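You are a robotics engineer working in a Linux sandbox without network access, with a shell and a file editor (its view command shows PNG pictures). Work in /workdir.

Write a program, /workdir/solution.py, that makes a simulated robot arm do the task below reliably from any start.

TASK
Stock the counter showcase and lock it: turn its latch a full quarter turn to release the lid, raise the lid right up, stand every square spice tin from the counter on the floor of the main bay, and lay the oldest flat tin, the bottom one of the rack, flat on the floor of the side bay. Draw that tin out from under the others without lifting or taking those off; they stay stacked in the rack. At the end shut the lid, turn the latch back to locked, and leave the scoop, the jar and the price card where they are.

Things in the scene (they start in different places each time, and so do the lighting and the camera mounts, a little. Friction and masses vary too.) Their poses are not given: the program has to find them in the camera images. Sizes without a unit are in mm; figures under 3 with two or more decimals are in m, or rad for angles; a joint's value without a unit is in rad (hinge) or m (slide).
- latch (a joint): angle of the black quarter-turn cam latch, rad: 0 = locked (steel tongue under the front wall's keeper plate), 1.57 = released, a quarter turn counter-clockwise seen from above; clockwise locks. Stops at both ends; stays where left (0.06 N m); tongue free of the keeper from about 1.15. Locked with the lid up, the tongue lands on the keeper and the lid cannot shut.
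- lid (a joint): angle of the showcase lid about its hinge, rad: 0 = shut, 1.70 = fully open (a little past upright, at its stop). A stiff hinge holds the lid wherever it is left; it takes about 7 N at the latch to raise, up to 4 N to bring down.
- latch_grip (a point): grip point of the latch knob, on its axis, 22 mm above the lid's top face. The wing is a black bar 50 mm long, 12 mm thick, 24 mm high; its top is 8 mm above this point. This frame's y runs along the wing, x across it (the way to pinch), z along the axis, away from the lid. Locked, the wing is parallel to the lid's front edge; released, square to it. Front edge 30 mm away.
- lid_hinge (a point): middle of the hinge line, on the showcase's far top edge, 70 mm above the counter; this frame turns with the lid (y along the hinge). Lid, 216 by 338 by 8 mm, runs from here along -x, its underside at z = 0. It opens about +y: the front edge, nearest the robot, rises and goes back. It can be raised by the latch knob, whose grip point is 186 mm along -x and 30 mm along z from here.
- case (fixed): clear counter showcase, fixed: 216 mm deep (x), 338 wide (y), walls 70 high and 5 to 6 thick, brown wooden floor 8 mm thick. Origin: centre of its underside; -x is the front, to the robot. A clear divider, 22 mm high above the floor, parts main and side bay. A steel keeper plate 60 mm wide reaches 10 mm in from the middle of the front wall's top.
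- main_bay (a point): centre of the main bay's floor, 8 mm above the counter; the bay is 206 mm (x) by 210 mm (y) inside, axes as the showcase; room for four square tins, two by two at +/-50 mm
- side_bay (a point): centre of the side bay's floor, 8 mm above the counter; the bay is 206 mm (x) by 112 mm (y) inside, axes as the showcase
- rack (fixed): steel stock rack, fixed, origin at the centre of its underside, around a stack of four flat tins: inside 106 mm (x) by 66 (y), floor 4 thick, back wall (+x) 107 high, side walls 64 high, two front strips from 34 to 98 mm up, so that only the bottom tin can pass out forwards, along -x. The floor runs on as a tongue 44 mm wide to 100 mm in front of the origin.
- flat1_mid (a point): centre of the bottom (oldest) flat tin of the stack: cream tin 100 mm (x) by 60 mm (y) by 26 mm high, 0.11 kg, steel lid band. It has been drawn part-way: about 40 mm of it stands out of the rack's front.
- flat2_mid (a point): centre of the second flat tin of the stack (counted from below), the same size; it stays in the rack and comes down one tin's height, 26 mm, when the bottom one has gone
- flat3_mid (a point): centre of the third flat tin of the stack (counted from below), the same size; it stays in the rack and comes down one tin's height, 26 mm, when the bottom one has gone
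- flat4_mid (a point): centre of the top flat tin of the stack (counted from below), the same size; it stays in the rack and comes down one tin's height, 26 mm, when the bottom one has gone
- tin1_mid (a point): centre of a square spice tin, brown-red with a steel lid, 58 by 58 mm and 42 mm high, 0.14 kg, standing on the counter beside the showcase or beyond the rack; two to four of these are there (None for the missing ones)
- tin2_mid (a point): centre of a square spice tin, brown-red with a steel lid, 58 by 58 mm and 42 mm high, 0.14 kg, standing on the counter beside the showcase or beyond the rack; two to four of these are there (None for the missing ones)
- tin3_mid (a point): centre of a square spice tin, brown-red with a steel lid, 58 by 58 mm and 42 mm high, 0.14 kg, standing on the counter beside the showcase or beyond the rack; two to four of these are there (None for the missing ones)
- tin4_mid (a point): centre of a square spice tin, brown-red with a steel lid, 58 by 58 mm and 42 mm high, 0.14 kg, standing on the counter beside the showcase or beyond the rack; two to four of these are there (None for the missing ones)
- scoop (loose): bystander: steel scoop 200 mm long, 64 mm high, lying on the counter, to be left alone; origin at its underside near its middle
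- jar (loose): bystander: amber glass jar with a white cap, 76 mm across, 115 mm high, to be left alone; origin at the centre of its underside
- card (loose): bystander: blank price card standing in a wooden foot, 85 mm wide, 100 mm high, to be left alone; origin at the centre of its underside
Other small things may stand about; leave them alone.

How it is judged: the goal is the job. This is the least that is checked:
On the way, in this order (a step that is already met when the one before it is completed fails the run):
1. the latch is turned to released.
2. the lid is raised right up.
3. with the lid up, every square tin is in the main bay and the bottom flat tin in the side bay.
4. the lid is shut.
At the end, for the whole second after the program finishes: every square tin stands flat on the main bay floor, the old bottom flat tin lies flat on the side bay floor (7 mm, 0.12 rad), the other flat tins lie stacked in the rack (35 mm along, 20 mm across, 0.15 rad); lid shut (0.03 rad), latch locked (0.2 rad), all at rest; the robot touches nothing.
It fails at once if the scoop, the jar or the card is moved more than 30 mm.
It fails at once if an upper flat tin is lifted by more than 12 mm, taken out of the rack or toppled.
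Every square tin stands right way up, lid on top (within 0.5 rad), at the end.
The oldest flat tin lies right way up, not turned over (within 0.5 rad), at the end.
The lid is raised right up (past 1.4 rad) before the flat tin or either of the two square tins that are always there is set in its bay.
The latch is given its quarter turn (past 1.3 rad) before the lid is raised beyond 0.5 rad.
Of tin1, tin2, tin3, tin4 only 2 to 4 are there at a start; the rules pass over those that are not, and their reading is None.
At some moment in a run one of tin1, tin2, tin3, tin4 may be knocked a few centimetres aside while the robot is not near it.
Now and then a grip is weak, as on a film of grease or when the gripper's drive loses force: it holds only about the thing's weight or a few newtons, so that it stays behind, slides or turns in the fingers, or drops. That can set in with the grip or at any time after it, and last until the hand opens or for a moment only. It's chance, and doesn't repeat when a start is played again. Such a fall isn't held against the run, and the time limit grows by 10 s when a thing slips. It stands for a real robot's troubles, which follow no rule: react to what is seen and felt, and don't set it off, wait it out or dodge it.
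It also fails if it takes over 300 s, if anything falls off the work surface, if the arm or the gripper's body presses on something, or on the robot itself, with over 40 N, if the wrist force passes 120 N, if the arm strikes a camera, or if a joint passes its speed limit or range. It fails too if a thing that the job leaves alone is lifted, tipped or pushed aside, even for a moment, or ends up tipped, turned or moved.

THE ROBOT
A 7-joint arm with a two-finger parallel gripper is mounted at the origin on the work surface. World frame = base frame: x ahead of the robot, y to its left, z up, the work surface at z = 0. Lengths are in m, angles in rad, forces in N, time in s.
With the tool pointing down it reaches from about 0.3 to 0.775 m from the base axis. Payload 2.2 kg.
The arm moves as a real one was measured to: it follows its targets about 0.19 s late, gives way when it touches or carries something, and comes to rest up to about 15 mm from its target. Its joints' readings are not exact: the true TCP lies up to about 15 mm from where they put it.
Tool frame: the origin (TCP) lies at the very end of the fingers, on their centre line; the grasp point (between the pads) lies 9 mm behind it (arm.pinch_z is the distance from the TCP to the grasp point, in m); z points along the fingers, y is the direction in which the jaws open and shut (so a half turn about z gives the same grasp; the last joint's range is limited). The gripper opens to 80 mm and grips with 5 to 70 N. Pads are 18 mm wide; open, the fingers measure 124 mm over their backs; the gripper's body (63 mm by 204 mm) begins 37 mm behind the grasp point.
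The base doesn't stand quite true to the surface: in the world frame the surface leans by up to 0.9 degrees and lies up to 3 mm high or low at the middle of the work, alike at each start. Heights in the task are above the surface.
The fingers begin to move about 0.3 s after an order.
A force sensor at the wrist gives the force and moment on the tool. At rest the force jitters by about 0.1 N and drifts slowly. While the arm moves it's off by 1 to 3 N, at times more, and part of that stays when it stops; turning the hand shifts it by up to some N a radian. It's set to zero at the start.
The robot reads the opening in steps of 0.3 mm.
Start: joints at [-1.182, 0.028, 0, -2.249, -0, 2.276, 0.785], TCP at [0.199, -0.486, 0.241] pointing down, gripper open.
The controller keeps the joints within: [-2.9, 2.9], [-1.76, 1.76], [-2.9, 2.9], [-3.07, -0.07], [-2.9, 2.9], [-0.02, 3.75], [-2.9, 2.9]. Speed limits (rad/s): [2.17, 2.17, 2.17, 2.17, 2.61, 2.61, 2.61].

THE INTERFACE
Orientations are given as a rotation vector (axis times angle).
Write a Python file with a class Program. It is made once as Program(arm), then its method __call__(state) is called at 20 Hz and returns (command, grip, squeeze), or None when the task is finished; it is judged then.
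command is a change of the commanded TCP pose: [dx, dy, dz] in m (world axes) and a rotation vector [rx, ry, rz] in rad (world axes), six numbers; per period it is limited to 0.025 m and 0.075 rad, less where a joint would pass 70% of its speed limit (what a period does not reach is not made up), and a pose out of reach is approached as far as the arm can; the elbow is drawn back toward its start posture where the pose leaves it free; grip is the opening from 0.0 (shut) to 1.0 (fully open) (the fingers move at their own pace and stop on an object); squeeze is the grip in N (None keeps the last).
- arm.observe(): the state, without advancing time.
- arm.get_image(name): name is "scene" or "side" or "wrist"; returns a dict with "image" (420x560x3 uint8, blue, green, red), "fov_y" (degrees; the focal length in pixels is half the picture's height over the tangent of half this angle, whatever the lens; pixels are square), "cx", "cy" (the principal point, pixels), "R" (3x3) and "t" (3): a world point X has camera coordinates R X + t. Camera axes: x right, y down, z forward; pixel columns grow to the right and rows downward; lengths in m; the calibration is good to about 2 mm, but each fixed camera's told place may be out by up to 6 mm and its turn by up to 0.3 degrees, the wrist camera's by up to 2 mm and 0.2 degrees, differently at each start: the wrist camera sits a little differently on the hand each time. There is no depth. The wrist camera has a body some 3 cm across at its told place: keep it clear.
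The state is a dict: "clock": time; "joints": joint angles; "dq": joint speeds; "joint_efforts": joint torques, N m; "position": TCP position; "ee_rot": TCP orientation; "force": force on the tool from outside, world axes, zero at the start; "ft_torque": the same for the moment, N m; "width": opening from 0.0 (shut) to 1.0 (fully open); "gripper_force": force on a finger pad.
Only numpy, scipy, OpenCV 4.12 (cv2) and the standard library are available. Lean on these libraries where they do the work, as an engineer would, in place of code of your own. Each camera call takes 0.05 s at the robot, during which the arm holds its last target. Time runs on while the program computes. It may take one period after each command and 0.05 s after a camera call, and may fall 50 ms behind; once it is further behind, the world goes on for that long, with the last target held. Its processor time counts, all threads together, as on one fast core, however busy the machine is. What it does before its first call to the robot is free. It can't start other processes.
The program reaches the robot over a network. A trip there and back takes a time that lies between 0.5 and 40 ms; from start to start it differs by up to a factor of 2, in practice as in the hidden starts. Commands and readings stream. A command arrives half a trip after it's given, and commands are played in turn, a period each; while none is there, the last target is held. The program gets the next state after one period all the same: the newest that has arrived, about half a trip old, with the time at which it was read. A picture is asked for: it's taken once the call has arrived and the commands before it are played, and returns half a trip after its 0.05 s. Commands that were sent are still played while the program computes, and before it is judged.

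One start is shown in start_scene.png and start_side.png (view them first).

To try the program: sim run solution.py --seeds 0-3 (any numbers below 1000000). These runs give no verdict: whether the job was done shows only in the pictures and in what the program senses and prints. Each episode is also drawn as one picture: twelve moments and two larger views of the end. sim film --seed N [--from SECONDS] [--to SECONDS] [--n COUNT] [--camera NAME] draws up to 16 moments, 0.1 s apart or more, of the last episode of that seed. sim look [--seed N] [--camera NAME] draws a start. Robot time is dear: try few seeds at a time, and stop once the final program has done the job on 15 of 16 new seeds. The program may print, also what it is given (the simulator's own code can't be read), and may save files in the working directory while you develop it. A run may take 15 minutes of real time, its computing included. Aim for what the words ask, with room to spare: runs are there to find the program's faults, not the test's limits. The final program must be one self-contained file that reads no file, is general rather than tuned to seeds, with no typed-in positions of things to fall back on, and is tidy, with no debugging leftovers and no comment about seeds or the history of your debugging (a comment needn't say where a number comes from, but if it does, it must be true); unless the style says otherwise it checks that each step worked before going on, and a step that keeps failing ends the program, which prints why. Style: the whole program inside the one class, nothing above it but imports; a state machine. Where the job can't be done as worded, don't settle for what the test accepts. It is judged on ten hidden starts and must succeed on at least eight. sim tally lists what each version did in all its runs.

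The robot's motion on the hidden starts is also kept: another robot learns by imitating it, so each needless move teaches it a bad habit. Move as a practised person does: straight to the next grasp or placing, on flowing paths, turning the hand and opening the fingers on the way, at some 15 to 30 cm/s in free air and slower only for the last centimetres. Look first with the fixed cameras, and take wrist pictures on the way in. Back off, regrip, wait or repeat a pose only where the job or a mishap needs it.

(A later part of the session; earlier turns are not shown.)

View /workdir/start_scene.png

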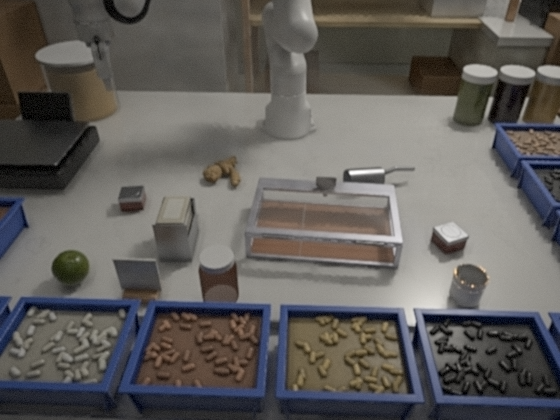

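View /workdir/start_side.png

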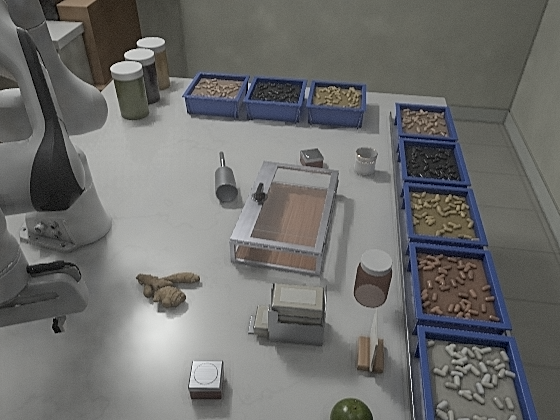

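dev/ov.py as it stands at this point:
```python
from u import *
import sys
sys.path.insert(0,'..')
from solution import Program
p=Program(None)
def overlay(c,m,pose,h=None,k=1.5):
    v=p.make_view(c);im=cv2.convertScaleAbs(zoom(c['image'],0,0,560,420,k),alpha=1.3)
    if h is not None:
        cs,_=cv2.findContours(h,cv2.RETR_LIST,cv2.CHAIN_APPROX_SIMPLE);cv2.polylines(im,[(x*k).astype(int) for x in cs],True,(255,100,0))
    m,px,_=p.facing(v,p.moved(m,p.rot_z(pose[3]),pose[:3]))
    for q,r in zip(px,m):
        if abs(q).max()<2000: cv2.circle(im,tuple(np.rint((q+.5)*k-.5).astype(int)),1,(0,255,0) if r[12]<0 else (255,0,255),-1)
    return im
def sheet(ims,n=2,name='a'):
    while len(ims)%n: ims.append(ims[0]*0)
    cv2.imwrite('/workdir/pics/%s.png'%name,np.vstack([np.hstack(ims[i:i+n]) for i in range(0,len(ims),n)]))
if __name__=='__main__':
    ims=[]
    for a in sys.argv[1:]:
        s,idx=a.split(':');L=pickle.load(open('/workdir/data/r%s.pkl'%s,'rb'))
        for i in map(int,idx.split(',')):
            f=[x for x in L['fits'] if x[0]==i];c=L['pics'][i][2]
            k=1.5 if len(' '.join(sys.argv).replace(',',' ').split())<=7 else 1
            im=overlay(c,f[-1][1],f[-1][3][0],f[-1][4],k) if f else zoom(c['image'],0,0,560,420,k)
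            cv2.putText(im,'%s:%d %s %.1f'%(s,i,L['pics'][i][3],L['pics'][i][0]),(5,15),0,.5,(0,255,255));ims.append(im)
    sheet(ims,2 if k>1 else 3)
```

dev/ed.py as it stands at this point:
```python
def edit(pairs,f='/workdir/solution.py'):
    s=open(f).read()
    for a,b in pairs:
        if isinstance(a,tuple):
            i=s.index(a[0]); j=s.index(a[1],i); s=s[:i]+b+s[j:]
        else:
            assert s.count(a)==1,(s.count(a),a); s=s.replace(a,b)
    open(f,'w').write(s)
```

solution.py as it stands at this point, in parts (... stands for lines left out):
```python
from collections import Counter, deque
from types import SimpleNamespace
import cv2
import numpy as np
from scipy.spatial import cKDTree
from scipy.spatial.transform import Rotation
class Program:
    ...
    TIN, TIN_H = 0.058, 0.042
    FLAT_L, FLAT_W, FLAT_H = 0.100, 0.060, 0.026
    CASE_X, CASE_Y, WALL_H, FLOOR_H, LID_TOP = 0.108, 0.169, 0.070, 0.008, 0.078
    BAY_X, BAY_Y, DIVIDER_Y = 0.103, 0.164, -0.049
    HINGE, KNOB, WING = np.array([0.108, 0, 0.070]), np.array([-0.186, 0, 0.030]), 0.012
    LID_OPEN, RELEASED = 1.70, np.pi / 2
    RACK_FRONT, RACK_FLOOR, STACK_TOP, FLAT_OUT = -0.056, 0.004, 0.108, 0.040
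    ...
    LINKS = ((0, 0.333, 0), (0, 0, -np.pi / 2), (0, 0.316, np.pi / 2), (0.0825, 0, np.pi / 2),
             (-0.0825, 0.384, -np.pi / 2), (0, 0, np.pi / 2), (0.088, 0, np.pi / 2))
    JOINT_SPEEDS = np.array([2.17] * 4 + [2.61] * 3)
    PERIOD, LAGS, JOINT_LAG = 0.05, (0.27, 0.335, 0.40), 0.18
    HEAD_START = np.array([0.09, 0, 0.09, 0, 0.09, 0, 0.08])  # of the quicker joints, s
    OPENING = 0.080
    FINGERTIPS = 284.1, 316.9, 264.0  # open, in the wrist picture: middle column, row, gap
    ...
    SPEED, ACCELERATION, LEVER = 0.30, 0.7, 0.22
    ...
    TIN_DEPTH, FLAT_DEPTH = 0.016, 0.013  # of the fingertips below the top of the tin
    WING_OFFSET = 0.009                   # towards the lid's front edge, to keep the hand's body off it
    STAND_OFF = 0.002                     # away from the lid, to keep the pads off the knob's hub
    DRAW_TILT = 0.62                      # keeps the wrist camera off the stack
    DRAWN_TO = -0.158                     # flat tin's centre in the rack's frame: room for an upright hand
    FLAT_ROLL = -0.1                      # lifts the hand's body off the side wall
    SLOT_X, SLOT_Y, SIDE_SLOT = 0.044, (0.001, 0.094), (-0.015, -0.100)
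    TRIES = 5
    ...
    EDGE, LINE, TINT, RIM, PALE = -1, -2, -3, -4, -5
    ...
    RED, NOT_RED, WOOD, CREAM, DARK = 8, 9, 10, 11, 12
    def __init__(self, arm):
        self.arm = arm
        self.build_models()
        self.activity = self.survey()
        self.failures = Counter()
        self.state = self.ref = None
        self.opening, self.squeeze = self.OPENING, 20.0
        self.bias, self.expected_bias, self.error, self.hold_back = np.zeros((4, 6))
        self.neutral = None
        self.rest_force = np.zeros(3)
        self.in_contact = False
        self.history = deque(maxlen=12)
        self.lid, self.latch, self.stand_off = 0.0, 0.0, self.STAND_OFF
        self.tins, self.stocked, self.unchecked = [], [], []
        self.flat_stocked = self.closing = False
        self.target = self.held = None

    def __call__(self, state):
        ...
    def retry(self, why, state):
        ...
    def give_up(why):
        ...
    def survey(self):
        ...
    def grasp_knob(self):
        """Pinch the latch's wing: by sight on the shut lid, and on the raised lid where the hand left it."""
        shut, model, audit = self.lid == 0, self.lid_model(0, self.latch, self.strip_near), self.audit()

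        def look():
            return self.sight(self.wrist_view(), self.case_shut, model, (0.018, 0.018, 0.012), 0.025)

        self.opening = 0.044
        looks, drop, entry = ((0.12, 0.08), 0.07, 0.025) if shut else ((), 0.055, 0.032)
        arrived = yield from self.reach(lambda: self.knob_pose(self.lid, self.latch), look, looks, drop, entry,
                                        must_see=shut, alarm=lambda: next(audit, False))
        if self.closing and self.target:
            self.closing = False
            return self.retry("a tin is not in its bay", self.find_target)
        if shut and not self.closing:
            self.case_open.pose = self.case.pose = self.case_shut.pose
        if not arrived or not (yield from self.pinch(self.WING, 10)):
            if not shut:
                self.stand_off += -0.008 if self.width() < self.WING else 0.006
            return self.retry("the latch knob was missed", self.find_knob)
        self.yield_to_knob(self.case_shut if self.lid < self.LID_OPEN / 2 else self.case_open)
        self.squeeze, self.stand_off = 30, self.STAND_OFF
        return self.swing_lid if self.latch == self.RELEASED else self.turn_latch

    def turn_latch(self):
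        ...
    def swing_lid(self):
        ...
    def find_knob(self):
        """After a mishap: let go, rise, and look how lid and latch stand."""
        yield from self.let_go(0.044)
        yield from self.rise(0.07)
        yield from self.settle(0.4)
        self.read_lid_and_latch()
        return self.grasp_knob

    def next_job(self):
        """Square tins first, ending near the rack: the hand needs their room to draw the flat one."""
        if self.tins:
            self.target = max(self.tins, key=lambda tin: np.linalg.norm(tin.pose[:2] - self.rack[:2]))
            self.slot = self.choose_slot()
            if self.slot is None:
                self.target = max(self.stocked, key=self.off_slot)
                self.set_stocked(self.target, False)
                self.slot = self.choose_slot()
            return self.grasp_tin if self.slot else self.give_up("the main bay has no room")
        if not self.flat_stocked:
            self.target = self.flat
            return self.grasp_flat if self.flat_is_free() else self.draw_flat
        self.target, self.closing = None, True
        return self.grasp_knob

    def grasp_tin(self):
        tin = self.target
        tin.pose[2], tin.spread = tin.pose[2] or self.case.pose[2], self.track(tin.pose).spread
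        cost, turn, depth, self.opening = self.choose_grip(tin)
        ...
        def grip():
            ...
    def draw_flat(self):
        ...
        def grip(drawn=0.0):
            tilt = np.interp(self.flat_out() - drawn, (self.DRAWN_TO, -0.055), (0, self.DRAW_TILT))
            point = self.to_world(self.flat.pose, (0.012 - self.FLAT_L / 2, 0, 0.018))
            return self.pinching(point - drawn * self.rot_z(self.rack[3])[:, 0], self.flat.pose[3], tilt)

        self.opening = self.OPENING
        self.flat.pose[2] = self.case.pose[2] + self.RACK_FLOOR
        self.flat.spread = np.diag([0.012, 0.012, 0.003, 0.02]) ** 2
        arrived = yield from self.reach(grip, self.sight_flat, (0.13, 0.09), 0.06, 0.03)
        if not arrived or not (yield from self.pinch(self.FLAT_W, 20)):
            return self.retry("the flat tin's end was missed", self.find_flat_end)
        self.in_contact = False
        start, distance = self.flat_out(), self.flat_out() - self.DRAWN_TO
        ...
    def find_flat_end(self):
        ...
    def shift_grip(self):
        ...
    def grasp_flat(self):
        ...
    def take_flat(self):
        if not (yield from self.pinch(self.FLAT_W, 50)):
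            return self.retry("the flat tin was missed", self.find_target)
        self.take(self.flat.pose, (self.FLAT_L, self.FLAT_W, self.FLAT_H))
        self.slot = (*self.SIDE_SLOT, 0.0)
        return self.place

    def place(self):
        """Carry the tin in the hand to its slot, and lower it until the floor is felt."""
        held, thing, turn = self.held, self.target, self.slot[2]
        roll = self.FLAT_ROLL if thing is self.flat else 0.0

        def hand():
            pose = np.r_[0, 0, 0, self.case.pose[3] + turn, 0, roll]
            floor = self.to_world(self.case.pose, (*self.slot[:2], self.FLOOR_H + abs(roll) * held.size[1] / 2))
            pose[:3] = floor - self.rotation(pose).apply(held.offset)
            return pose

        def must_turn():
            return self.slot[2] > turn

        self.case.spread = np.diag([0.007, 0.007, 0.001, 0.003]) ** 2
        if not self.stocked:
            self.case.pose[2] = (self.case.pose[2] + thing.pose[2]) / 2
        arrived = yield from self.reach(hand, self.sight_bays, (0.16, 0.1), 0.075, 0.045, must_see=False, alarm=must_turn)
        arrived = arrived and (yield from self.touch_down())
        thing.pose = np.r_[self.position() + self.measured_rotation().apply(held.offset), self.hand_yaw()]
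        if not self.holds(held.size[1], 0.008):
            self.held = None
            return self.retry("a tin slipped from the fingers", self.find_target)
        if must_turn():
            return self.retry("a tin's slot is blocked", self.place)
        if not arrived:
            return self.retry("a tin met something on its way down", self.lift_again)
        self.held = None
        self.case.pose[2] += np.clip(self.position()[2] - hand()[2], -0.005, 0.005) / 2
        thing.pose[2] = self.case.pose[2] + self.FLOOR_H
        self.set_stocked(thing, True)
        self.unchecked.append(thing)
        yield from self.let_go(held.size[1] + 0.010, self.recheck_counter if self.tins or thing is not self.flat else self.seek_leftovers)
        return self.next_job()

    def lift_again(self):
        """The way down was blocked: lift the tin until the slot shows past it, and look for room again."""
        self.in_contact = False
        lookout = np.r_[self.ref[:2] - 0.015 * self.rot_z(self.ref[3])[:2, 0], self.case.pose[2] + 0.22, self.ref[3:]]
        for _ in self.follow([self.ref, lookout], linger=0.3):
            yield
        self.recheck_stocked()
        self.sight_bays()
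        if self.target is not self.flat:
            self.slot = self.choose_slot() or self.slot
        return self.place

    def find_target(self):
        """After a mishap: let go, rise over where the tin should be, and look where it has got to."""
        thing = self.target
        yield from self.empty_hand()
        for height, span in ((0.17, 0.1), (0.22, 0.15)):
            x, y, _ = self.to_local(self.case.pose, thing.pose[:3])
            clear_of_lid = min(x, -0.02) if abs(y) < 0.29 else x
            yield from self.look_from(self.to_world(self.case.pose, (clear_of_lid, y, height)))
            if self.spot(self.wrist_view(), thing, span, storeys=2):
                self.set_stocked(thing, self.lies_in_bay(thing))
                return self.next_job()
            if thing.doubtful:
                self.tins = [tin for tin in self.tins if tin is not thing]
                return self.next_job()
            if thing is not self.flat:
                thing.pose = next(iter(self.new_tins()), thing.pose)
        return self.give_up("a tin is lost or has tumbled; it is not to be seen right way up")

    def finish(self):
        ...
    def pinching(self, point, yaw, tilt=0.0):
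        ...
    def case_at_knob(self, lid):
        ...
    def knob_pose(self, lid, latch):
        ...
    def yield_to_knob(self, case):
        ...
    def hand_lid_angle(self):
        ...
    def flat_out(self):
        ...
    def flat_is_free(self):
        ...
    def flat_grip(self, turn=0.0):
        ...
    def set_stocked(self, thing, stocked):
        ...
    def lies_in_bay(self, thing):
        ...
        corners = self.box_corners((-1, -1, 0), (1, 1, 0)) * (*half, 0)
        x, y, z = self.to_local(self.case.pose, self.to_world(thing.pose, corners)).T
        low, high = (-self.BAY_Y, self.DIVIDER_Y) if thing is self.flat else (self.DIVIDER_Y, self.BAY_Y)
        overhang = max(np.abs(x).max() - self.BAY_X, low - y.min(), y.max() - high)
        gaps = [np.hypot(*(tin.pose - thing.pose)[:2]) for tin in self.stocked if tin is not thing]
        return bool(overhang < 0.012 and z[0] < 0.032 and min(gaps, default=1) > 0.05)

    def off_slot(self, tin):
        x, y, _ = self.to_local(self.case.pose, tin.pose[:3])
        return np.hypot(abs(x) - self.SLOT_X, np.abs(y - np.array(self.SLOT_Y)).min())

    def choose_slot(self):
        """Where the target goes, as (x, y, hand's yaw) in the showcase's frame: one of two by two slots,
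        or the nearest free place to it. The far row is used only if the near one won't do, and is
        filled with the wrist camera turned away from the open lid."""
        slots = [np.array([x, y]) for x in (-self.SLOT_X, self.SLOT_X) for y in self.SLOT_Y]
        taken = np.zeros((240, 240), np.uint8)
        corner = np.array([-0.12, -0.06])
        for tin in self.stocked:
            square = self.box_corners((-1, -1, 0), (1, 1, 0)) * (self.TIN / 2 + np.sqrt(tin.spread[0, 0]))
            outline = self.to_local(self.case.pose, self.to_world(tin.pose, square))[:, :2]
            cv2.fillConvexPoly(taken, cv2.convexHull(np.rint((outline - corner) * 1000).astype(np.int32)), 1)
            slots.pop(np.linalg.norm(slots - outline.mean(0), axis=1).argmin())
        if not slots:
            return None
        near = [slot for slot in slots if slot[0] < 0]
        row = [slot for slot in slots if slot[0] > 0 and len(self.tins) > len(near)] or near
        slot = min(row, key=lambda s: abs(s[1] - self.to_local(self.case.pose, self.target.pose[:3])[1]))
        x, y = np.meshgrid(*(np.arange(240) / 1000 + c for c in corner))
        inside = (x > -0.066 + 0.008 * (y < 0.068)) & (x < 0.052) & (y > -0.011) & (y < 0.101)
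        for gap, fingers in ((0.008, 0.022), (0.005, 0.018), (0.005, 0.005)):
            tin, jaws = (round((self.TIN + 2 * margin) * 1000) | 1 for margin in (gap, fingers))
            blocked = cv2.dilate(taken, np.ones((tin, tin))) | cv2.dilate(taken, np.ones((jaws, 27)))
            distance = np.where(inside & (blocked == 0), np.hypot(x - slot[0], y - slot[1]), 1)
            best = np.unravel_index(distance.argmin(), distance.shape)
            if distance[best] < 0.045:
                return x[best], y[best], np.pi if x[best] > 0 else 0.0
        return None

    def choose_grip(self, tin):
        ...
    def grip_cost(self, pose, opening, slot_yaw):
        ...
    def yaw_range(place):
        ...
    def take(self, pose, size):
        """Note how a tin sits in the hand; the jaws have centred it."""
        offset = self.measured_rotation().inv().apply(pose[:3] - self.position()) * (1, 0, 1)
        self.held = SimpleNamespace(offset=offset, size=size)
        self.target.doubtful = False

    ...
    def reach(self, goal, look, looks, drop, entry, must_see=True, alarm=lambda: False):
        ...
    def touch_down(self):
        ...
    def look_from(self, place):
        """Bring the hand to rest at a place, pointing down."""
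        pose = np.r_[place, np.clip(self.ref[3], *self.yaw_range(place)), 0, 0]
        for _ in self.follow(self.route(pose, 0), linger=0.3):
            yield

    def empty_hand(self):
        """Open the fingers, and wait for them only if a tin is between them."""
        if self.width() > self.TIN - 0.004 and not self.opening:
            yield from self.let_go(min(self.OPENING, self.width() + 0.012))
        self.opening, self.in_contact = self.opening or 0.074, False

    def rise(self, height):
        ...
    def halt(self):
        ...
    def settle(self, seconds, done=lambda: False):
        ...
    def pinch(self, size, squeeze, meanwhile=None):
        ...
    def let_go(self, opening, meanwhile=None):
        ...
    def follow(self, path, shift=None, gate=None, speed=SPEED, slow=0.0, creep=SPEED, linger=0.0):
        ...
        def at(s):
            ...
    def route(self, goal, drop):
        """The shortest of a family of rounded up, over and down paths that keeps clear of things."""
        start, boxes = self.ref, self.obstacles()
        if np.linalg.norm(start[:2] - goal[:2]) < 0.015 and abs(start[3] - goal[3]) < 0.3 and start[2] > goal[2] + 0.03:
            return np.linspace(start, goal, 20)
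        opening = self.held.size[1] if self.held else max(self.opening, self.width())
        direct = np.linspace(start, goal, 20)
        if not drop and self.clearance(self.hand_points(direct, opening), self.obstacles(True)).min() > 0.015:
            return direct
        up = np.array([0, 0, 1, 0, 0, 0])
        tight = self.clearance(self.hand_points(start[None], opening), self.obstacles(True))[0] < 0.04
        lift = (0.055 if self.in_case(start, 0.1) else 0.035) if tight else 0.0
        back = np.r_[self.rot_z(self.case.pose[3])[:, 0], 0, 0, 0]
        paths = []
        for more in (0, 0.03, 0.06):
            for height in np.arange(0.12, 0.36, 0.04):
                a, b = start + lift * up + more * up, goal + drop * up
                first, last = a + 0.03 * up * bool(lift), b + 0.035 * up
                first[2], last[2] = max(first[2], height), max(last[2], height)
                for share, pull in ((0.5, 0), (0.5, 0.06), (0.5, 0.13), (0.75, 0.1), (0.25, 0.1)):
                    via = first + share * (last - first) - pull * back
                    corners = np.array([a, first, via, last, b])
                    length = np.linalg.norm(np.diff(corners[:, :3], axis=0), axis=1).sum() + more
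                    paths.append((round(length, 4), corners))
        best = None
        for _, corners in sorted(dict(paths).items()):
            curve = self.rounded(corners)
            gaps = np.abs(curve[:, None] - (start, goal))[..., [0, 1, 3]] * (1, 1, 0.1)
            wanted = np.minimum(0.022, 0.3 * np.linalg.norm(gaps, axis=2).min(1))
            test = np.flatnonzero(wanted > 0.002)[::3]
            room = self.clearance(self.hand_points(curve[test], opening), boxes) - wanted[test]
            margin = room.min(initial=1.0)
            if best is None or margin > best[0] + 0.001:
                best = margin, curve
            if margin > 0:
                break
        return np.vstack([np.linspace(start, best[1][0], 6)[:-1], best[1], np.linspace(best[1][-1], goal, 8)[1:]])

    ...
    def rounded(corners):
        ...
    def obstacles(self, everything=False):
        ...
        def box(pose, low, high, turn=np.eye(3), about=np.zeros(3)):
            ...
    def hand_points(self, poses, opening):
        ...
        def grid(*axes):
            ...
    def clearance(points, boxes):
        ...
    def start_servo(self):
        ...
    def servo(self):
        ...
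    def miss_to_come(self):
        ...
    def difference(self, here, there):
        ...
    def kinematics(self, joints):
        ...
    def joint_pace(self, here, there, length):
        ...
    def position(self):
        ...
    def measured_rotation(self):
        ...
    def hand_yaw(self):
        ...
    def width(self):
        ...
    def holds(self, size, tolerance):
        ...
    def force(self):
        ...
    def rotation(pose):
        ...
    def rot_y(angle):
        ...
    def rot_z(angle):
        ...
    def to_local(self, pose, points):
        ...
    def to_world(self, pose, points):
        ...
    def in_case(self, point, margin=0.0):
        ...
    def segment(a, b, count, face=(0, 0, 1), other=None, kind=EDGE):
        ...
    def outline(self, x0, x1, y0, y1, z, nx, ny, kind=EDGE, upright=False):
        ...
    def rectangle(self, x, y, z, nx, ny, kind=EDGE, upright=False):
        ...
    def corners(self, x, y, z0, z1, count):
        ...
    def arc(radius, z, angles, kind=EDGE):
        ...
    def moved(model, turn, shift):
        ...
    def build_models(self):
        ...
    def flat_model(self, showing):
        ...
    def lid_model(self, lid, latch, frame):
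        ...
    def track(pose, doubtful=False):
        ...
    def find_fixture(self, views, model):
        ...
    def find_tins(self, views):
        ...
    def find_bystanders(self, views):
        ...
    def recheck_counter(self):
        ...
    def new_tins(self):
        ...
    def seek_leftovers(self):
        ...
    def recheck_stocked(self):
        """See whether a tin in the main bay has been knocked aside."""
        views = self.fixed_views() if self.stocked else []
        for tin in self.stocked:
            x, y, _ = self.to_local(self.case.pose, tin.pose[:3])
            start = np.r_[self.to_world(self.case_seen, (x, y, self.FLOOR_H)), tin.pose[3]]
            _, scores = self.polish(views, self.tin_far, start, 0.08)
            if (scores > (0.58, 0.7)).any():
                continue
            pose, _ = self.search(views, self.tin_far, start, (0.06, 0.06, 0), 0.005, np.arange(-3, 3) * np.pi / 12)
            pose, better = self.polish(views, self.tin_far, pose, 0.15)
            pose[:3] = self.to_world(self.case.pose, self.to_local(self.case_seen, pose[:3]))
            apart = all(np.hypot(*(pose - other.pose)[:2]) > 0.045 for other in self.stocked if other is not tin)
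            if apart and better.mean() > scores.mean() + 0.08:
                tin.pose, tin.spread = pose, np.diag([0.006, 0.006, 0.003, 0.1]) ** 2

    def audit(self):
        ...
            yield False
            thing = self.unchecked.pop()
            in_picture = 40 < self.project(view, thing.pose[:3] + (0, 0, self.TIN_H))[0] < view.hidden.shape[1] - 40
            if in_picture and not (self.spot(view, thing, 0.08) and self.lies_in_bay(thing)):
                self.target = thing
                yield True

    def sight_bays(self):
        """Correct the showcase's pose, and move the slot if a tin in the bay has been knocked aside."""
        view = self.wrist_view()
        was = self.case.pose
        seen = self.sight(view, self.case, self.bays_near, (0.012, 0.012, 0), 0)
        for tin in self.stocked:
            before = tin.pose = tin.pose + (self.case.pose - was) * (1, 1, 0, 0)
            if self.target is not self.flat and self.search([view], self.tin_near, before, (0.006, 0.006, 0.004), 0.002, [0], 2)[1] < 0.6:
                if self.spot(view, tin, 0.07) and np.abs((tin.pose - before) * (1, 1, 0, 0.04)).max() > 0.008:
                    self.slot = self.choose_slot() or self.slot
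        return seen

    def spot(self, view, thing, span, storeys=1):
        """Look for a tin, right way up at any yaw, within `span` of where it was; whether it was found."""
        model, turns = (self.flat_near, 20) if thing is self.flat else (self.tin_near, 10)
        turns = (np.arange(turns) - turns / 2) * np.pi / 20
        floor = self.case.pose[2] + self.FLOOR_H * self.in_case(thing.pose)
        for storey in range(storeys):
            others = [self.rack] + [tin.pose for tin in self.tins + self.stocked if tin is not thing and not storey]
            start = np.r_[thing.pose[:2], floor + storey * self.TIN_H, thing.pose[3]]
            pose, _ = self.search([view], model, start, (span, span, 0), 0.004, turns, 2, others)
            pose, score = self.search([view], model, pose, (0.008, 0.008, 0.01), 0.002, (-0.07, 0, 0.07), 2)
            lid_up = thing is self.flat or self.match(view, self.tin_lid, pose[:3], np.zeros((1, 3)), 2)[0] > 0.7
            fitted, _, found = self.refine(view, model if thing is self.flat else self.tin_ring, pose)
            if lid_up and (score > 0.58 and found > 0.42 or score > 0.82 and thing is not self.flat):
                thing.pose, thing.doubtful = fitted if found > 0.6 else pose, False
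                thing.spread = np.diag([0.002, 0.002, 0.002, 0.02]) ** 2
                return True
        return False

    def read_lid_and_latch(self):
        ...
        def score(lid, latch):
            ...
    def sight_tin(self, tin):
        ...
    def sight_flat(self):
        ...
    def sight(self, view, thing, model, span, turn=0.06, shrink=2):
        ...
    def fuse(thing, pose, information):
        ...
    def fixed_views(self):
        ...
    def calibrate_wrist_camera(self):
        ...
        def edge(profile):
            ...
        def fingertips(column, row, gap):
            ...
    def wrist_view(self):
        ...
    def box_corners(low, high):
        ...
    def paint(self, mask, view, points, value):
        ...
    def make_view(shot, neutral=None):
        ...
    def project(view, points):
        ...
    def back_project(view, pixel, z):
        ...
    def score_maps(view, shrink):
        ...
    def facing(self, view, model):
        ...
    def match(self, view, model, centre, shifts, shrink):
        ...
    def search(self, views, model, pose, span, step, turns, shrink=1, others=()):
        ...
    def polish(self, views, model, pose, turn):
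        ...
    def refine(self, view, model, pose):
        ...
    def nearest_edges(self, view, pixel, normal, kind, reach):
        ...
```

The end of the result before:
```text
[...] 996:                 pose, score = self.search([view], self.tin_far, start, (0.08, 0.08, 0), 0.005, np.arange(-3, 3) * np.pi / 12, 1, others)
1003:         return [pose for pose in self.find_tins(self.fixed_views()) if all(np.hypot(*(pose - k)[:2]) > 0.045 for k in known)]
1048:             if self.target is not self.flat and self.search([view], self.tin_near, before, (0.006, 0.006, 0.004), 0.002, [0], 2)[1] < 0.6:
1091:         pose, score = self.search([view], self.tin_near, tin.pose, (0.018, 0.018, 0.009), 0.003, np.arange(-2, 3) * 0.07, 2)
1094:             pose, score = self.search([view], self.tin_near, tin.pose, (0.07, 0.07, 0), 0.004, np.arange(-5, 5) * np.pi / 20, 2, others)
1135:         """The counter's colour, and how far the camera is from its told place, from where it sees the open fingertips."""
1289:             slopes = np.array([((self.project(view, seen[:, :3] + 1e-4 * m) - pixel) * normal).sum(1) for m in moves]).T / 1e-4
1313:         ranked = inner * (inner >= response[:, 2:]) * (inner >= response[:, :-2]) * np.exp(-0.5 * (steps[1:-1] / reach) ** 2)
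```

```bash
cd /workdir/dev; cat > m13.py <<'E'
from ov import *
from types import SimpleNamespace as NS
from scipy.spatial import cKDTree
from collections import Counter
rng=np.random.default_rng(0)
p.arm=NS(pinch_z=.009);p.case=NS(pose=np.array([.53,.11,0,0]));p.rack=np.array([.6,-.22,0,0]);p.flat=p.track([.56,-.22,.004,0]);p.lid=1.7
p.bystanders=cKDTree([[2,2,2]]);p.ref=np.array([.5,.1,.1,0,0,0]);p.state={'clock':0}
def rect(t): return ((t.pose[0]*1e3,t.pose[1]*1e3),(58,58),np.degrees(t.pose[3]))
C=Counter()
for n in (3,4):
  for trial in range(300):
    spots=[(.445,.405),(.575,.405),(.445,-.375),(.575,-.375)]
    p.tins=[p.track([*spots[i],0,0]) for i in rng.permutation(4)[:n]];p.stocked=[];p.flat_stocked=False
    k=rng.integers(1,n);res='ok';steps=0
    while p.tins and steps<8:
        steps+=1;ns=len(p.stocked)
        st=p.next_job()
        if st is None: res='noroom';break
        if len(p.stocked)<ns:
            res='moved'
            if p.choose_grip(p.target)[0]==np.inf: res='nogrip';break
        t=p.target;t.pose=np.r_[p.to_world(p.case.pose,(*p.slot[:2],.008)),p.slot[2]];t.spread=np.eye(4)*.001**2;p.set_stocked(t,True)
        if steps==k:
            t=p.stocked[rng.integers(k)];a=rng.uniform(0,6.28);d=rng.uniform(.025,.055);t.spread=np.eye(4)*.002**2;dy=rng.normal()*.12
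            for _ in range(20):
                old=t.pose.copy();t.pose=t.pose+np.r_[np.cos(a)*d,np.sin(a)*d,0,dy]/20
                t.pose[:2]=np.clip(t.pose[:2],p.case.pose[:2]+(-.073,-.016),p.case.pose[:2]+(.073,.134))
                if any(cv2.rotatedRectangleIntersection(rect(t),rect(o))[0] for o in p.stocked if o is not t): t.pose=old;break
    C[n,k,res if steps<8 else 'loop']+=1
print(sorted(C.items()))
E
python3 m13.py | grep -v Giving
```

```text
[((3, np.int64(1), 'moved'), 4), ((3, np.int64(1), 'ok'), 150), ((3, np.int64(2), 'moved'), 15), ((3, np.int64(2), 'ok'), 131), ((4, np.int64(1), 'loop'), 3), ((4, np.int64(1), 'moved'), 18), ((4, np.int64(1), 'noroom'), 2), ((4, np.int64(1), 'ok'), 84), ((4, np.int64(2), 'moved'), 7), ((4, np.int64(2), 'ok'), 96), ((4, np.int64(3), 'moved'), 4), ((4, np.int64(3), 'ok'), 86)]
```

```bash
cd /workdir/dev; cat > e15.py <<'E'
from ed import edit
edit([
(("    def next_job(self):","        if not self.flat_stocked:"),'''    def next_job(self):
        """The state for the next thing to do. Square tins come first, ending near the rack: the hand
        needs their room to draw the flat one. A knocked tin that leaves no slot free is moved back."""
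        if self.tins:
            self.target = max(self.tins, key=lambda tin: np.linalg.norm(tin.pose[:2] - self.rack[:2]))
            self.slot = self.choose_slot()
            if self.slot:
                return self.grasp_tin
            self.target = max(list(self.stocked), key=self.way_to_slot)
            self.set_stocked(self.target, False)
            self.slot = self.choose_slot()
            if not self.slot:
                return self.give_up("the main bay has no room")
            return self.retry("a tin in the main bay is in the way", self.grasp_tin)
'''),
(("    def off_slot(self, tin):","    def choose_slot(self):"),'''    def way_to_slot(self, tin):
        """How far a tin in the main bay would move if it were set down afresh."""
        self.target = tin
        self.set_stocked(tin, False)
        slot = self.choose_slot()
        self.set_stocked(tin, True)
        return np.hypot(*(self.to_local(self.case.pose, tin.pose[:3])[:2] - slot[:2])) if slot else -1.0

'''),
("""        slot = min(row, key=lambda s: abs(s[1] - self.to_local(self.case.pose, self.target.pose[:3])[1]))
""","""        slot = min(row, key=lambda s: abs(s[1] - self.to_local(self.case.pose, self.target.pose[:3])[1]))
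"""),
("(x < 0.052)","(x < 0.057)"),
("self.case_open.pose = self.case.pose = self.case_shut.pose","self.case_open.pose, self.case.pose = self.case_shut.pose.copy(), self.case_shut.pose.copy()"),
])
E
python3 e15.py; python3 m13.py | grep -v -E "Giving|trying" | sed 's/np.int64//g'
```

```text
[((3, (1), 'moved'), 4), ((3, (1), 'ok'), 150), ((3, (2), 'moved'), 14), ((3, (2), 'noroom'), 1), ((3, (2), 'ok'), 131), ((4, (1), 'moved'), 13), ((4, (1), 'nogrip'), 1), ((4, (1), 'noroom'), 5), ((4, (1), 'ok'), 88), ((4, (2), 'moved'), 7), ((4, (2), 'ok'), 96), ((4, (3), 'moved'), 3), ((4, (3), 'noroom'), 1), ((4, (3), 'ok'), 86)]
```

```bash
cd /workdir/dev; cat > e16.py <<'E'
from ed import edit
edit([
(("    def next_job(self):","        if not self.flat_stocked:"),'''    def next_job(self):
        """The state for the next thing to do. Square tins come first, ending near the rack: the hand
        needs their room to draw the flat one. A knocked tin that crowds the others out is moved back."""
        if self.tins:
            self.tins.sort(key=lambda tin: -np.linalg.norm(tin.pose[:2] - self.rack[:2]))
            crowded = not self.room_for_all()
            self.target = max(self.stocked, key=self.off_slot) if crowded else self.tins[0]
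            self.set_stocked(self.target, False)
            self.slot = self.choose_slot(self.target, self.stocked)
            if not self.slot:
                return self.give_up("the main bay has no room")
            return self.retry("a tin in the main bay is in the way", self.grasp_tin) if crowded else self.grasp_tin
'''),
(("    def way_to_slot(self, tin):","        slots = [np.array"),'''    def off_slot(self, tin):
        x, y, _ = self.to_local(self.case.pose, tin.pose[:3])
        return np.hypot(abs(x) - self.SLOT_X, np.abs(y - np.array(self.SLOT_Y)).min())

    def room_for_all(self):
        """Whether every tin still to come would find a slot."""
        standing = list(self.stocked)
        for tin in self.tins:
            slot = self.choose_slot(tin, standing)
            if not slot:
                return False
            pose = np.r_[self.to_world(self.case.pose, (*slot[:2], 0)), self.case.pose[3]]
            standing.append(SimpleNamespace(pose=pose, spread=np.eye(4) * 0.001 ** 2))
        return True

    def choose_slot(self, target, standing):
        """Where a tin goes among those standing in the bay, as (x, y, hand's yaw) in the showcase's frame: one
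        of two by two slots, or the nearest free place to it. The far row is used only if the near one won't
        do, and is filled with the wrist camera turned away from the open lid."""
'''),
("""        for tin in self.stocked:
            square =""","""        for tin in standing:
            square ="""),
("""        row = [slot for slot in slots if slot[0] > 0 and len(self.tins) > len(near)] or near
        slot = min(row, key=lambda s: abs(s[1] - self.to_local(self.case.pose, self.target.pose[:3])[1]))
""","""        to_come = len(self.tins) + len(self.stocked) - len(standing)
        row = [slot for slot in slots if slot[0] > 0 and to_come > len(near)] or near
        slot = min(row, key=lambda s: abs(s[1] - self.to_local(self.case.pose, target.pose[:3])[1]))
"""),
])
s=open('/workdir/solution.py').read().replace("self.choose_slot()","self.choose_slot(self.target, self.stocked)");open('/workdir/solution.py','w').write(s)
E
python3 e16.py; python3 m13.py | grep -v -E "Giving|trying" | sed 's/np.int64//g'
python3 - <<'E'
s=open('m13.py').read()
i=s.index("        t=p.target;t.pose");j=s.index("        if steps==k:");k=s.index("    C[n,k")
s=s[:i]+s[j:k].replace("steps==k","steps==k+1")+"            p.slot=p.choose_slot(p.target,p.stocked)\n            if not p.slot: res='held';continue\n"+s[i:j]+s[k:]
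open('m14.py','w').write(s)
E
python3 m14.py | grep -v -E "Giving|trying" | sed 's/np.int64//g'
```

```text
[((3, (1), 'moved'), 4), ((3, (1), 'ok'), 150), ((3, (2), 'moved'), 15), ((3, (2), 'ok'), 131), ((4, (1), 'moved'), 19), ((4, (1), 'ok'), 88), ((4, (2), 'moved'), 7), ((4, (2), 'ok'), 96), ((4, (3), 'moved'), 4), ((4, (3), 'ok'), 86)]
[((3, (1), 'moved'), 4), ((3, (1), 'ok'), 150), ((3, (2), 'moved'), 15), ((3, (2), 'ok'), 131), ((4, (1), 'moved'), 11), ((4, (1), 'noroom'), 8), ((4, (1), 'ok'), 88), ((4, (2), 'moved'), 7), ((4, (2), 'ok'), 96), ((4, (3), 'moved'), 4), ((4, (3), 'ok'), 86)]
```

```bash
cd /workdir/dev; cat > e17.py <<'E'
from ed import edit
edit([
("""            crowded = not self.room_for_all()
            self.target = max(self.stocked, key=self.off_slot) if crowded else self.tins[0]
            self.set_stocked(self.target, False)
            self.slot = self.choose_slot(self.target, self.stocked)
            if not self.slot:
                return self.give_up("the main bay has no room")
            return self.retry("a tin in the main bay is in the way", self.grasp_tin) if crowded else self.grasp_tin
""","""            blocker = None if self.room_for_all() else self.tin_in_the_way()
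            self.target = blocker or self.tins[0]
            self.set_stocked(self.target, False)
            self.slot = self.choose_slot(self.target, self.stocked)
            if not self.slot:
                return self.give_up("the main bay has no room")
            return self.retry("a tin in the main bay is in the way", self.grasp_tin) if blocker else self.grasp_tin
"""),
(("    def off_slot(self, tin):","    def room_for_all(self):"),'''    def tin_in_the_way(self):
        """The tin in the main bay that would come nearest to a proper slot by being set down afresh, if any would."""
        def off_slot(x, y, _):
            return np.hypot(abs(x) - self.SLOT_X, np.abs(y - np.array(self.SLOT_Y)).min())

        def gain(tin):
            slot = self.choose_slot(tin, [other for other in self.stocked if other is not tin])
            return off_slot(*self.to_local(self.case.pose, tin.pose[:3])) - off_slot(*slot) if slot else 0.0

        tin = max(self.stocked, key=gain)
        return tin if gain(tin) > 0.005 else None

'''),
(("    def place(self):","    def find_target(self):"),'''    def place(self):
        """Carry the tin in the hand to its slot, and lower it until the floor is felt."""
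        held, thing, planned = self.held, self.target, self.slot
        roll = self.FLAT_ROLL if thing is self.flat else 0.0

        def hand():
            x, y, _ = self.slot or planned
            pose = np.r_[0, 0, 0, self.case.pose[3] + planned[2], 0, roll]
            floor = self.to_world(self.case.pose, (x, y, self.FLOOR_H + abs(roll) * held.size[1] / 2))
            pose[:3] = floor - self.rotation(pose).apply(held.offset)
            return pose

        def must_replan():
            return not self.slot or self.slot[2] > planned[2]

        self.case.spread = np.diag([0.007, 0.007, 0.001, 0.003]) ** 2
        if not self.stocked:
            self.case.pose[2] = (self.case.pose[2] + thing.pose[2]) / 2
        arrived = yield from self.reach(hand, self.sight_bays, (0.16, 0.1), 0.075, 0.045, False, must_replan)
        arrived = arrived and (yield from self.touch_down())
        thing.pose = self.held_pose()
        if not self.holds(held.size[1], 0.008):
            self.held = None
            return self.retry("a tin slipped from the fingers", self.find_target)
        if must_replan():
            return self.retry("a tin's slot is blocked", self.place if self.slot else self.put_back)
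        if not arrived:
            return self.retry("a tin met something on its way down", self.lift_again)
        self.held = None
        self.case.pose[2] += np.clip(self.position()[2] - hand()[2], -0.005, 0.005) / 2
        thing.pose[2] = self.case.pose[2] + self.FLOOR_H
        self.set_stocked(thing, True)
        self.unchecked.append(thing)
        look_round = self.seek_leftovers if thing is self.flat else self.recheck_counter
        yield from self.let_go(held.size[1] + 0.010, look_round)
        return self.next_job()

    def lift_again(self):
        """The way down was blocked: lift the tin until the slot shows past it, and look for room again."""
        back = -0.015 * self.rot_z(self.ref[3])[:2, 0]
        yield from self.look_from(np.r_[self.ref[:2] + back, self.case.pose[2] + 0.22])
        self.recheck_stocked()
        self.sight_bays()
        if self.target is not self.flat:
            self.slot = self.choose_slot(self.target, self.stocked)
        return self.place if self.slot else self.put_back

    def put_back(self):
        """No slot is free: stand the tin where it came from, to make room first."""
        home = self.held.home
        arrived = yield from self.reach(lambda: home, None, (), 0.075, 0.03, must_see=False)
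        arrived = arrived and (yield from self.touch_down())
        self.target.pose, self.held = self.held_pose(), None
        if not arrived:
            return self.retry("a tin could not be put back", self.find_target)
        yield from self.let_go(self.OPENING)
        return self.next_job()

'''),
("""        self.held = SimpleNamespace(offset=offset, size=size)
        self.target.doubtful = False
""","""        self.held = SimpleNamespace(offset=offset, size=size, home=self.ref.copy())
        self.target.doubtful = False

    def held_pose(self):
        return np.r_[self.position() + self.measured_rotation().apply(self.held.offset), self.hand_yaw()]
"""),
("""        pose = np.r_[place, np.clip(self.ref[3], *self.yaw_range(place)), 0, 0]
""","""        self.in_contact = False
        pose = np.r_[place, np.clip(self.ref[3], *self.yaw_range(place)), 0, 0]
"""),
("        self.opening, self.in_contact = self.opening or 0.074, False\n","        self.opening = self.opening or 0.074\n"),
("""        if not drop and self.clearance(self.hand_points(direct, opening), self.obstacles(True)).min() > 0.015:
            return direct
""","""        if not drop and (straight_up or self.clearance(self.hand_points(direct, opening), boxes).min() > 0.015):
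            return direct
"""),
("""        if np.linalg.norm(start[:2] - goal[:2]) < 0.015 and abs(start[3] - goal[3]) < 0.3 and start[2] > goal[2] + 0.03:
            return np.linspace(start, goal, 20)
        opening = self.held.size[1] if self.held else max(self.opening, self.width())
        direct = np.linspace(start, goal, 20)
        if not drop and (straight_up or self.clearance(self.hand_points(direct, opening), boxes).min() > 0.015):
            return direct
""","""        opening = self.held.size[1] if self.held else max(self.opening, self.width())
        direct = np.linspace(start, goal, 20)
        in_line = np.linalg.norm(start[:2] - goal[:2]) < 0.016 and np.abs(start - goal)[3:].max() < 0.3
        if in_line and abs(start[2] - goal[2]) > 0.03:
            return direct
        if not drop and self.clearance(self.hand_points(direct, opening), self.obstacles(True)).min() > 0.015:
            return direct
"""),
(("    def sight_bays(self):","    def spot(self"),'''    def sight_bays(self):
        """Correct the showcase's pose, and move the slot if a tin in the bay has been knocked aside."""
        view, was = self.wrist_view(), self.case.pose
        seen = self.sight(view, self.case, self.bays_near, (0.012, 0.012, 0), 0)
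        for tin in self.stocked:
            before = tin.pose = tin.pose + (self.case.pose - was) * (1, 1, 0, 0)
            _, score = self.search([view], self.tin_near, before, (0.006, 0.006, 0.004), 0.002, [0], 2)
            if self.target is not self.flat and score < 0.6 and self.spot(view, tin, 0.07):
                self.slot = self.choose_slot(self.target, self.stocked)
        return seen

'''),
])
E
python3 e17.py; for m in 13 14; do python3 m$m.py | grep -v -E "Giving|trying" | sed 's/np.int64//g'; done; sed -n '/^    # -* path planning/,/^    def obstacles/p;/^    def build_models/,/^    def flat_model/p' ../solution.py
```

```text
[((3, (1), 'moved'), 4), ((3, (1), 'ok'), 150), ((3, (2), 'moved'), 14), ((3, (2), 'noroom'), 1), ((3, (2), 'ok'), 131), ((4, (1), 'moved'), 19), ((4, (1), 'ok'), 88), ((4, (2), 'moved'), 6), ((4, (2), 'noroom'), 1), ((4, (2), 'ok'), 96), ((4, (3), 'moved'), 4), ((4, (3), 'ok'), 86)]
[((3, (1), 'moved'), 4), ((3, (1), 'ok'), 150), ((3, (2), 'moved'), 15), ((3, (2), 'ok'), 131), ((4, (1), 'moved'), 15), ((4, (1), 'nogrip'), 1), ((4, (1), 'noroom'), 3), ((4, (1), 'ok'), 88), ((4, (2), 'moved'), 7), ((4, (2), 'ok'), 96), ((4, (3), 'moved'), 4), ((4, (3), 'ok'), 86)]
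    # -------------------------------------------------------- path planning

    def route(self, goal, drop):
        """The shortest of a family of rounded up, over and down paths that keeps clear of things."""
        start, boxes = self.ref, self.obstacles()
        opening = self.held.size[1] if self.held else max(self.opening, self.width())
        direct = np.linspace(start, goal, 20)
        in_line = np.linalg.norm(start[:2] - goal[:2]) < 0.016 and np.abs(start - goal)[3:].max() < 0.3
        if in_line and abs(start[2] - goal[2]) > 0.03:
            return direct
        if not drop and self.clearance(self.hand_points(direct, opening), self.obstacles(True)).min() > 0.015:
            return direct
        up = np.array([0, 0, 1, 0, 0, 0])
        tight = self.clearance(self.hand_points(start[None], opening), self.obstacles(True))[0] < 0.04
        lift = (0.055 if self.in_case(start, 0.1) else 0.035) if tight else 0.0
        back = np.r_[self.rot_z(self.case.pose[3])[:, 0], 0, 0, 0]
        paths = []
        for more in (0, 0.03, 0.06):
            for height in np.arange(0.12, 0.36, 0.04):
                a, b = start + lift * up + more * up, goal + drop * up
                first, last = a + 0.03 * up * bool(lift), b + 0.035 * up
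                first[2], last[2] = max(first[2], height), max(last[2], height)
                for share, pull in ((0.5, 0), (0.5, 0.06), (0.5, 0.13), (0.75, 0.1), (0.25, 0.1)):
                    via = first + share * (last - first) - pull * back
                    corners = np.array([a, first, via, last, b])
                    length = np.linalg.norm(np.diff(corners[:, :3], axis=0), axis=1).sum() + more
                    paths.append((round(length, 4), corners))
        best = None
        for _, corners in sorted(dict(paths).items()):
            curve = self.rounded(corners)
            gaps = np.abs(curve[:, None] - (start, goal))[..., [0, 1, 3]] * (1, 1, 0.1)
            wanted = np.minimum(0.022, 0.3 * np.linalg.norm(gaps, axis=2).min(1))
            test = np.flatnonzero(wanted > 0.002)[::3]
            room = self.clearance(self.hand_points(curve[test], opening), boxes) - wanted[test]
            margin = room.min(initial=1.0)
            if best is None or margin > best[0] + 0.001:
                best = margin, curve
            if margin > 0:
                break
        return np.vstack([np.linspace(start, best[1][0], 6)[:-1], best[1], np.linspace(best[1][-1], goal, 8)[1:]])

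    @staticmethod
    def rounded(corners):
        """The quadratic B-spline of a row of corners."""
        ends = np.vstack([corners[0], (corners[1:-2] + corners[2:-1]) / 2, corners[-1]])
        u = np.linspace(0, 1, 16, endpoint=False)[:, None]
        arcs = [(1 - u) ** 2 * a + 2 * u * (1 - u) * c + u ** 2 * b for a, c, b in zip(ends, corners[1:-1], ends[1:])]
        return np.vstack([*arcs, corners[-1]])

    def obstacles(self, everything=False):
    def build_models(self):
        """Models named far are for the fixed cameras, the others for the wrist camera."""
        line, ring = self.segment, self.rectangle
        h, top = self.TIN / 2, self.TIN_H
        red_sides = np.vstack([ring(h, h, z, 4, 4, self.RED, True) for z in (0.010, 0.022)])
        self.tin_far = np.vstack([
            ring(h, h, top, 5, 5), ring(h, h, 0.001, 4, 4, upright=True), ring(h, h, 0.031, 4, 4, upright=True),
            self.corners(h, h, 0.004, 0.036, 2), red_sides, ring(h - 0.01, h - 0.01, top, 2, 2, self.NOT_RED),
            ring(h + 0.012, h + 0.012, 0, 3, 3, self.NOT_RED, True)])
        self.tin_ring = self.arc(0.022, top + 0.0005, np.arange(40) * np.pi / 20, self.LINE)
        self.tin_near = np.vstack([ring(h - 0.0007, h - 0.0007, top, 10, 10), red_sides[::4]])
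        self.tin_lid = self.arc(0.017, top, np.arange(12) * np.pi / 6, self.NOT_RED)

        x, y, z = self.CASE_X, self.CASE_Y, self.LID_TOP
        self.lid_frame = np.vstack([ring(x, y, z, 10, 14), self.outline(-0.062, 0.092, -0.153, 0.153, z, 8, 12)])
        self.case_far = np.vstack([
            self.lid_frame, ring(x, y, 0.001, 8, 10, upright=True), self.corners(x, y, 0.01, 0.07, 2),
            ring(x, y, 0.028, 8, 10, self.WOOD, True), ring(x, y, 0.050, 8, 10, self.WOOD, True),
            self.outline(-x + 0.01, x - 0.008, -y + 0.008, y - 0.008, z, 4, 6, self.NOT_RED),
            line((-0.078, -0.02, 0.098), (-0.078, 0.02, 0.098), 8, kind=self.DARK)])
        flanks = np.r_[np.linspace(-0.9, 0.9, 10), np.pi + np.linspace(-0.9, 0.9, 10)]
        wing, hub = [], self.arc(0.0148, -0.016, flanks, self.RIM)
        for side in (-1, 1):
            for z, up in ((0.0075, 1), (-0.016, -1)):
                wing.append(line((-0.004, side * 0.0248, z), (0.004, side * 0.0248, z), 4, (0, side, 0), (0, 0, up), self.RIM))
                wing += [line((side * 0.006, end * 0.012, z), (side * 0.006, end * 0.024, z), 4, (side, 0, 0), (0, 0, up), self.RIM)
                         for end in (-1, 1)]
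            wing += [line((side * 0.006, end * 0.025, -0.014), (side * 0.006, end * 0.025, 0.006), 4, (side, 0, 0), (0, end, 0), self.RIM)
                     for end in (-1, 1)]
        self.knob_near = np.vstack([*wing, hub, self.arc(0.021, -0.019, flanks), self.arc(0.011, -0.016, flanks, self.DARK)])
        self.wing_top = line((0, -0.022, 0.008), (0, 0.022, 0.008), 12, kind=self.DARK)
        self.wing_end = np.vstack([
            line((0, 0.025, -0.013), (0, 0.025, 0.005), 10, (0, 1, 0), kind=self.DARK),
            line((-0.004, 0.025, 0.007), (0.004, 0.025, 0.007), 8, (0, 1, 0)), line((-0.004, -0.0245, 0.0075), (0.004, -0.0245, 0.0075), 8),
            self.arc(0.0148, -0.0135, -np.pi / 2 + np.r_[-1.2:-0.6:5j, 0.6:1.2:5j])])
        self.strip_near = np.vstack([line((edge, -0.13, self.LID_TOP), (edge, 0.13, self.LID_TOP), 40, kind=kind)
                                     for edge, kind in ((-0.062, self.TINT), (-x, self.EDGE))])
        # The floor's edges face inwards: from above a wall they are hidden by its top.
        self.bays_near = ring(self.BAY_X, self.BAY_Y, self.FLOOR_H, 24, 36, self.TINT, True)
        self.bays_near[:, 6:12] = -self.bays_near[:, 6:12] - np.tile((0, 0, 0.07), 2)

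        a, b, z = self.FLAT_L / 2, self.FLAT_W / 2, self.STACK_TOP
        end, low, side = -a - self.FLAT_OUT, self.RACK_FLOOR + self.FLAT_H, (0, -1, 0)
        self.rack_far = np.vstack([
            ring(a, b, z, 8, 6), ring(0.035, 0.018, z, 5, 3), ring(0.043, 0.024, z, 6, 3, self.CREAM),
            ring(0.056, 0.036, 0.001, 8, 6, upright=True), self.corners(0.056, 0.036, 0.005, 0.064, 3),
            line((-0.04, -0.036, 0.064), (0.05, -0.036, 0.064), 6, side), line((end, -b, low), (end, b, low), 5, side),
            line((end, -b, low), (-0.06, -b, low), 3, side), line((end, b, low), (-0.07, b, low), 2, side)])
        self.flat_near = np.vstack([
            ring(a - 0.0017, b - 0.0015, self.FLAT_H, 20, 12, self.PALE), ring(0.035, 0.018, self.FLAT_H, 20, 10, self.PALE),
            ring(0.042, 0.024, self.FLAT_H, 10, 5, self.CREAM)])

    def flat_model(self, showing):
```

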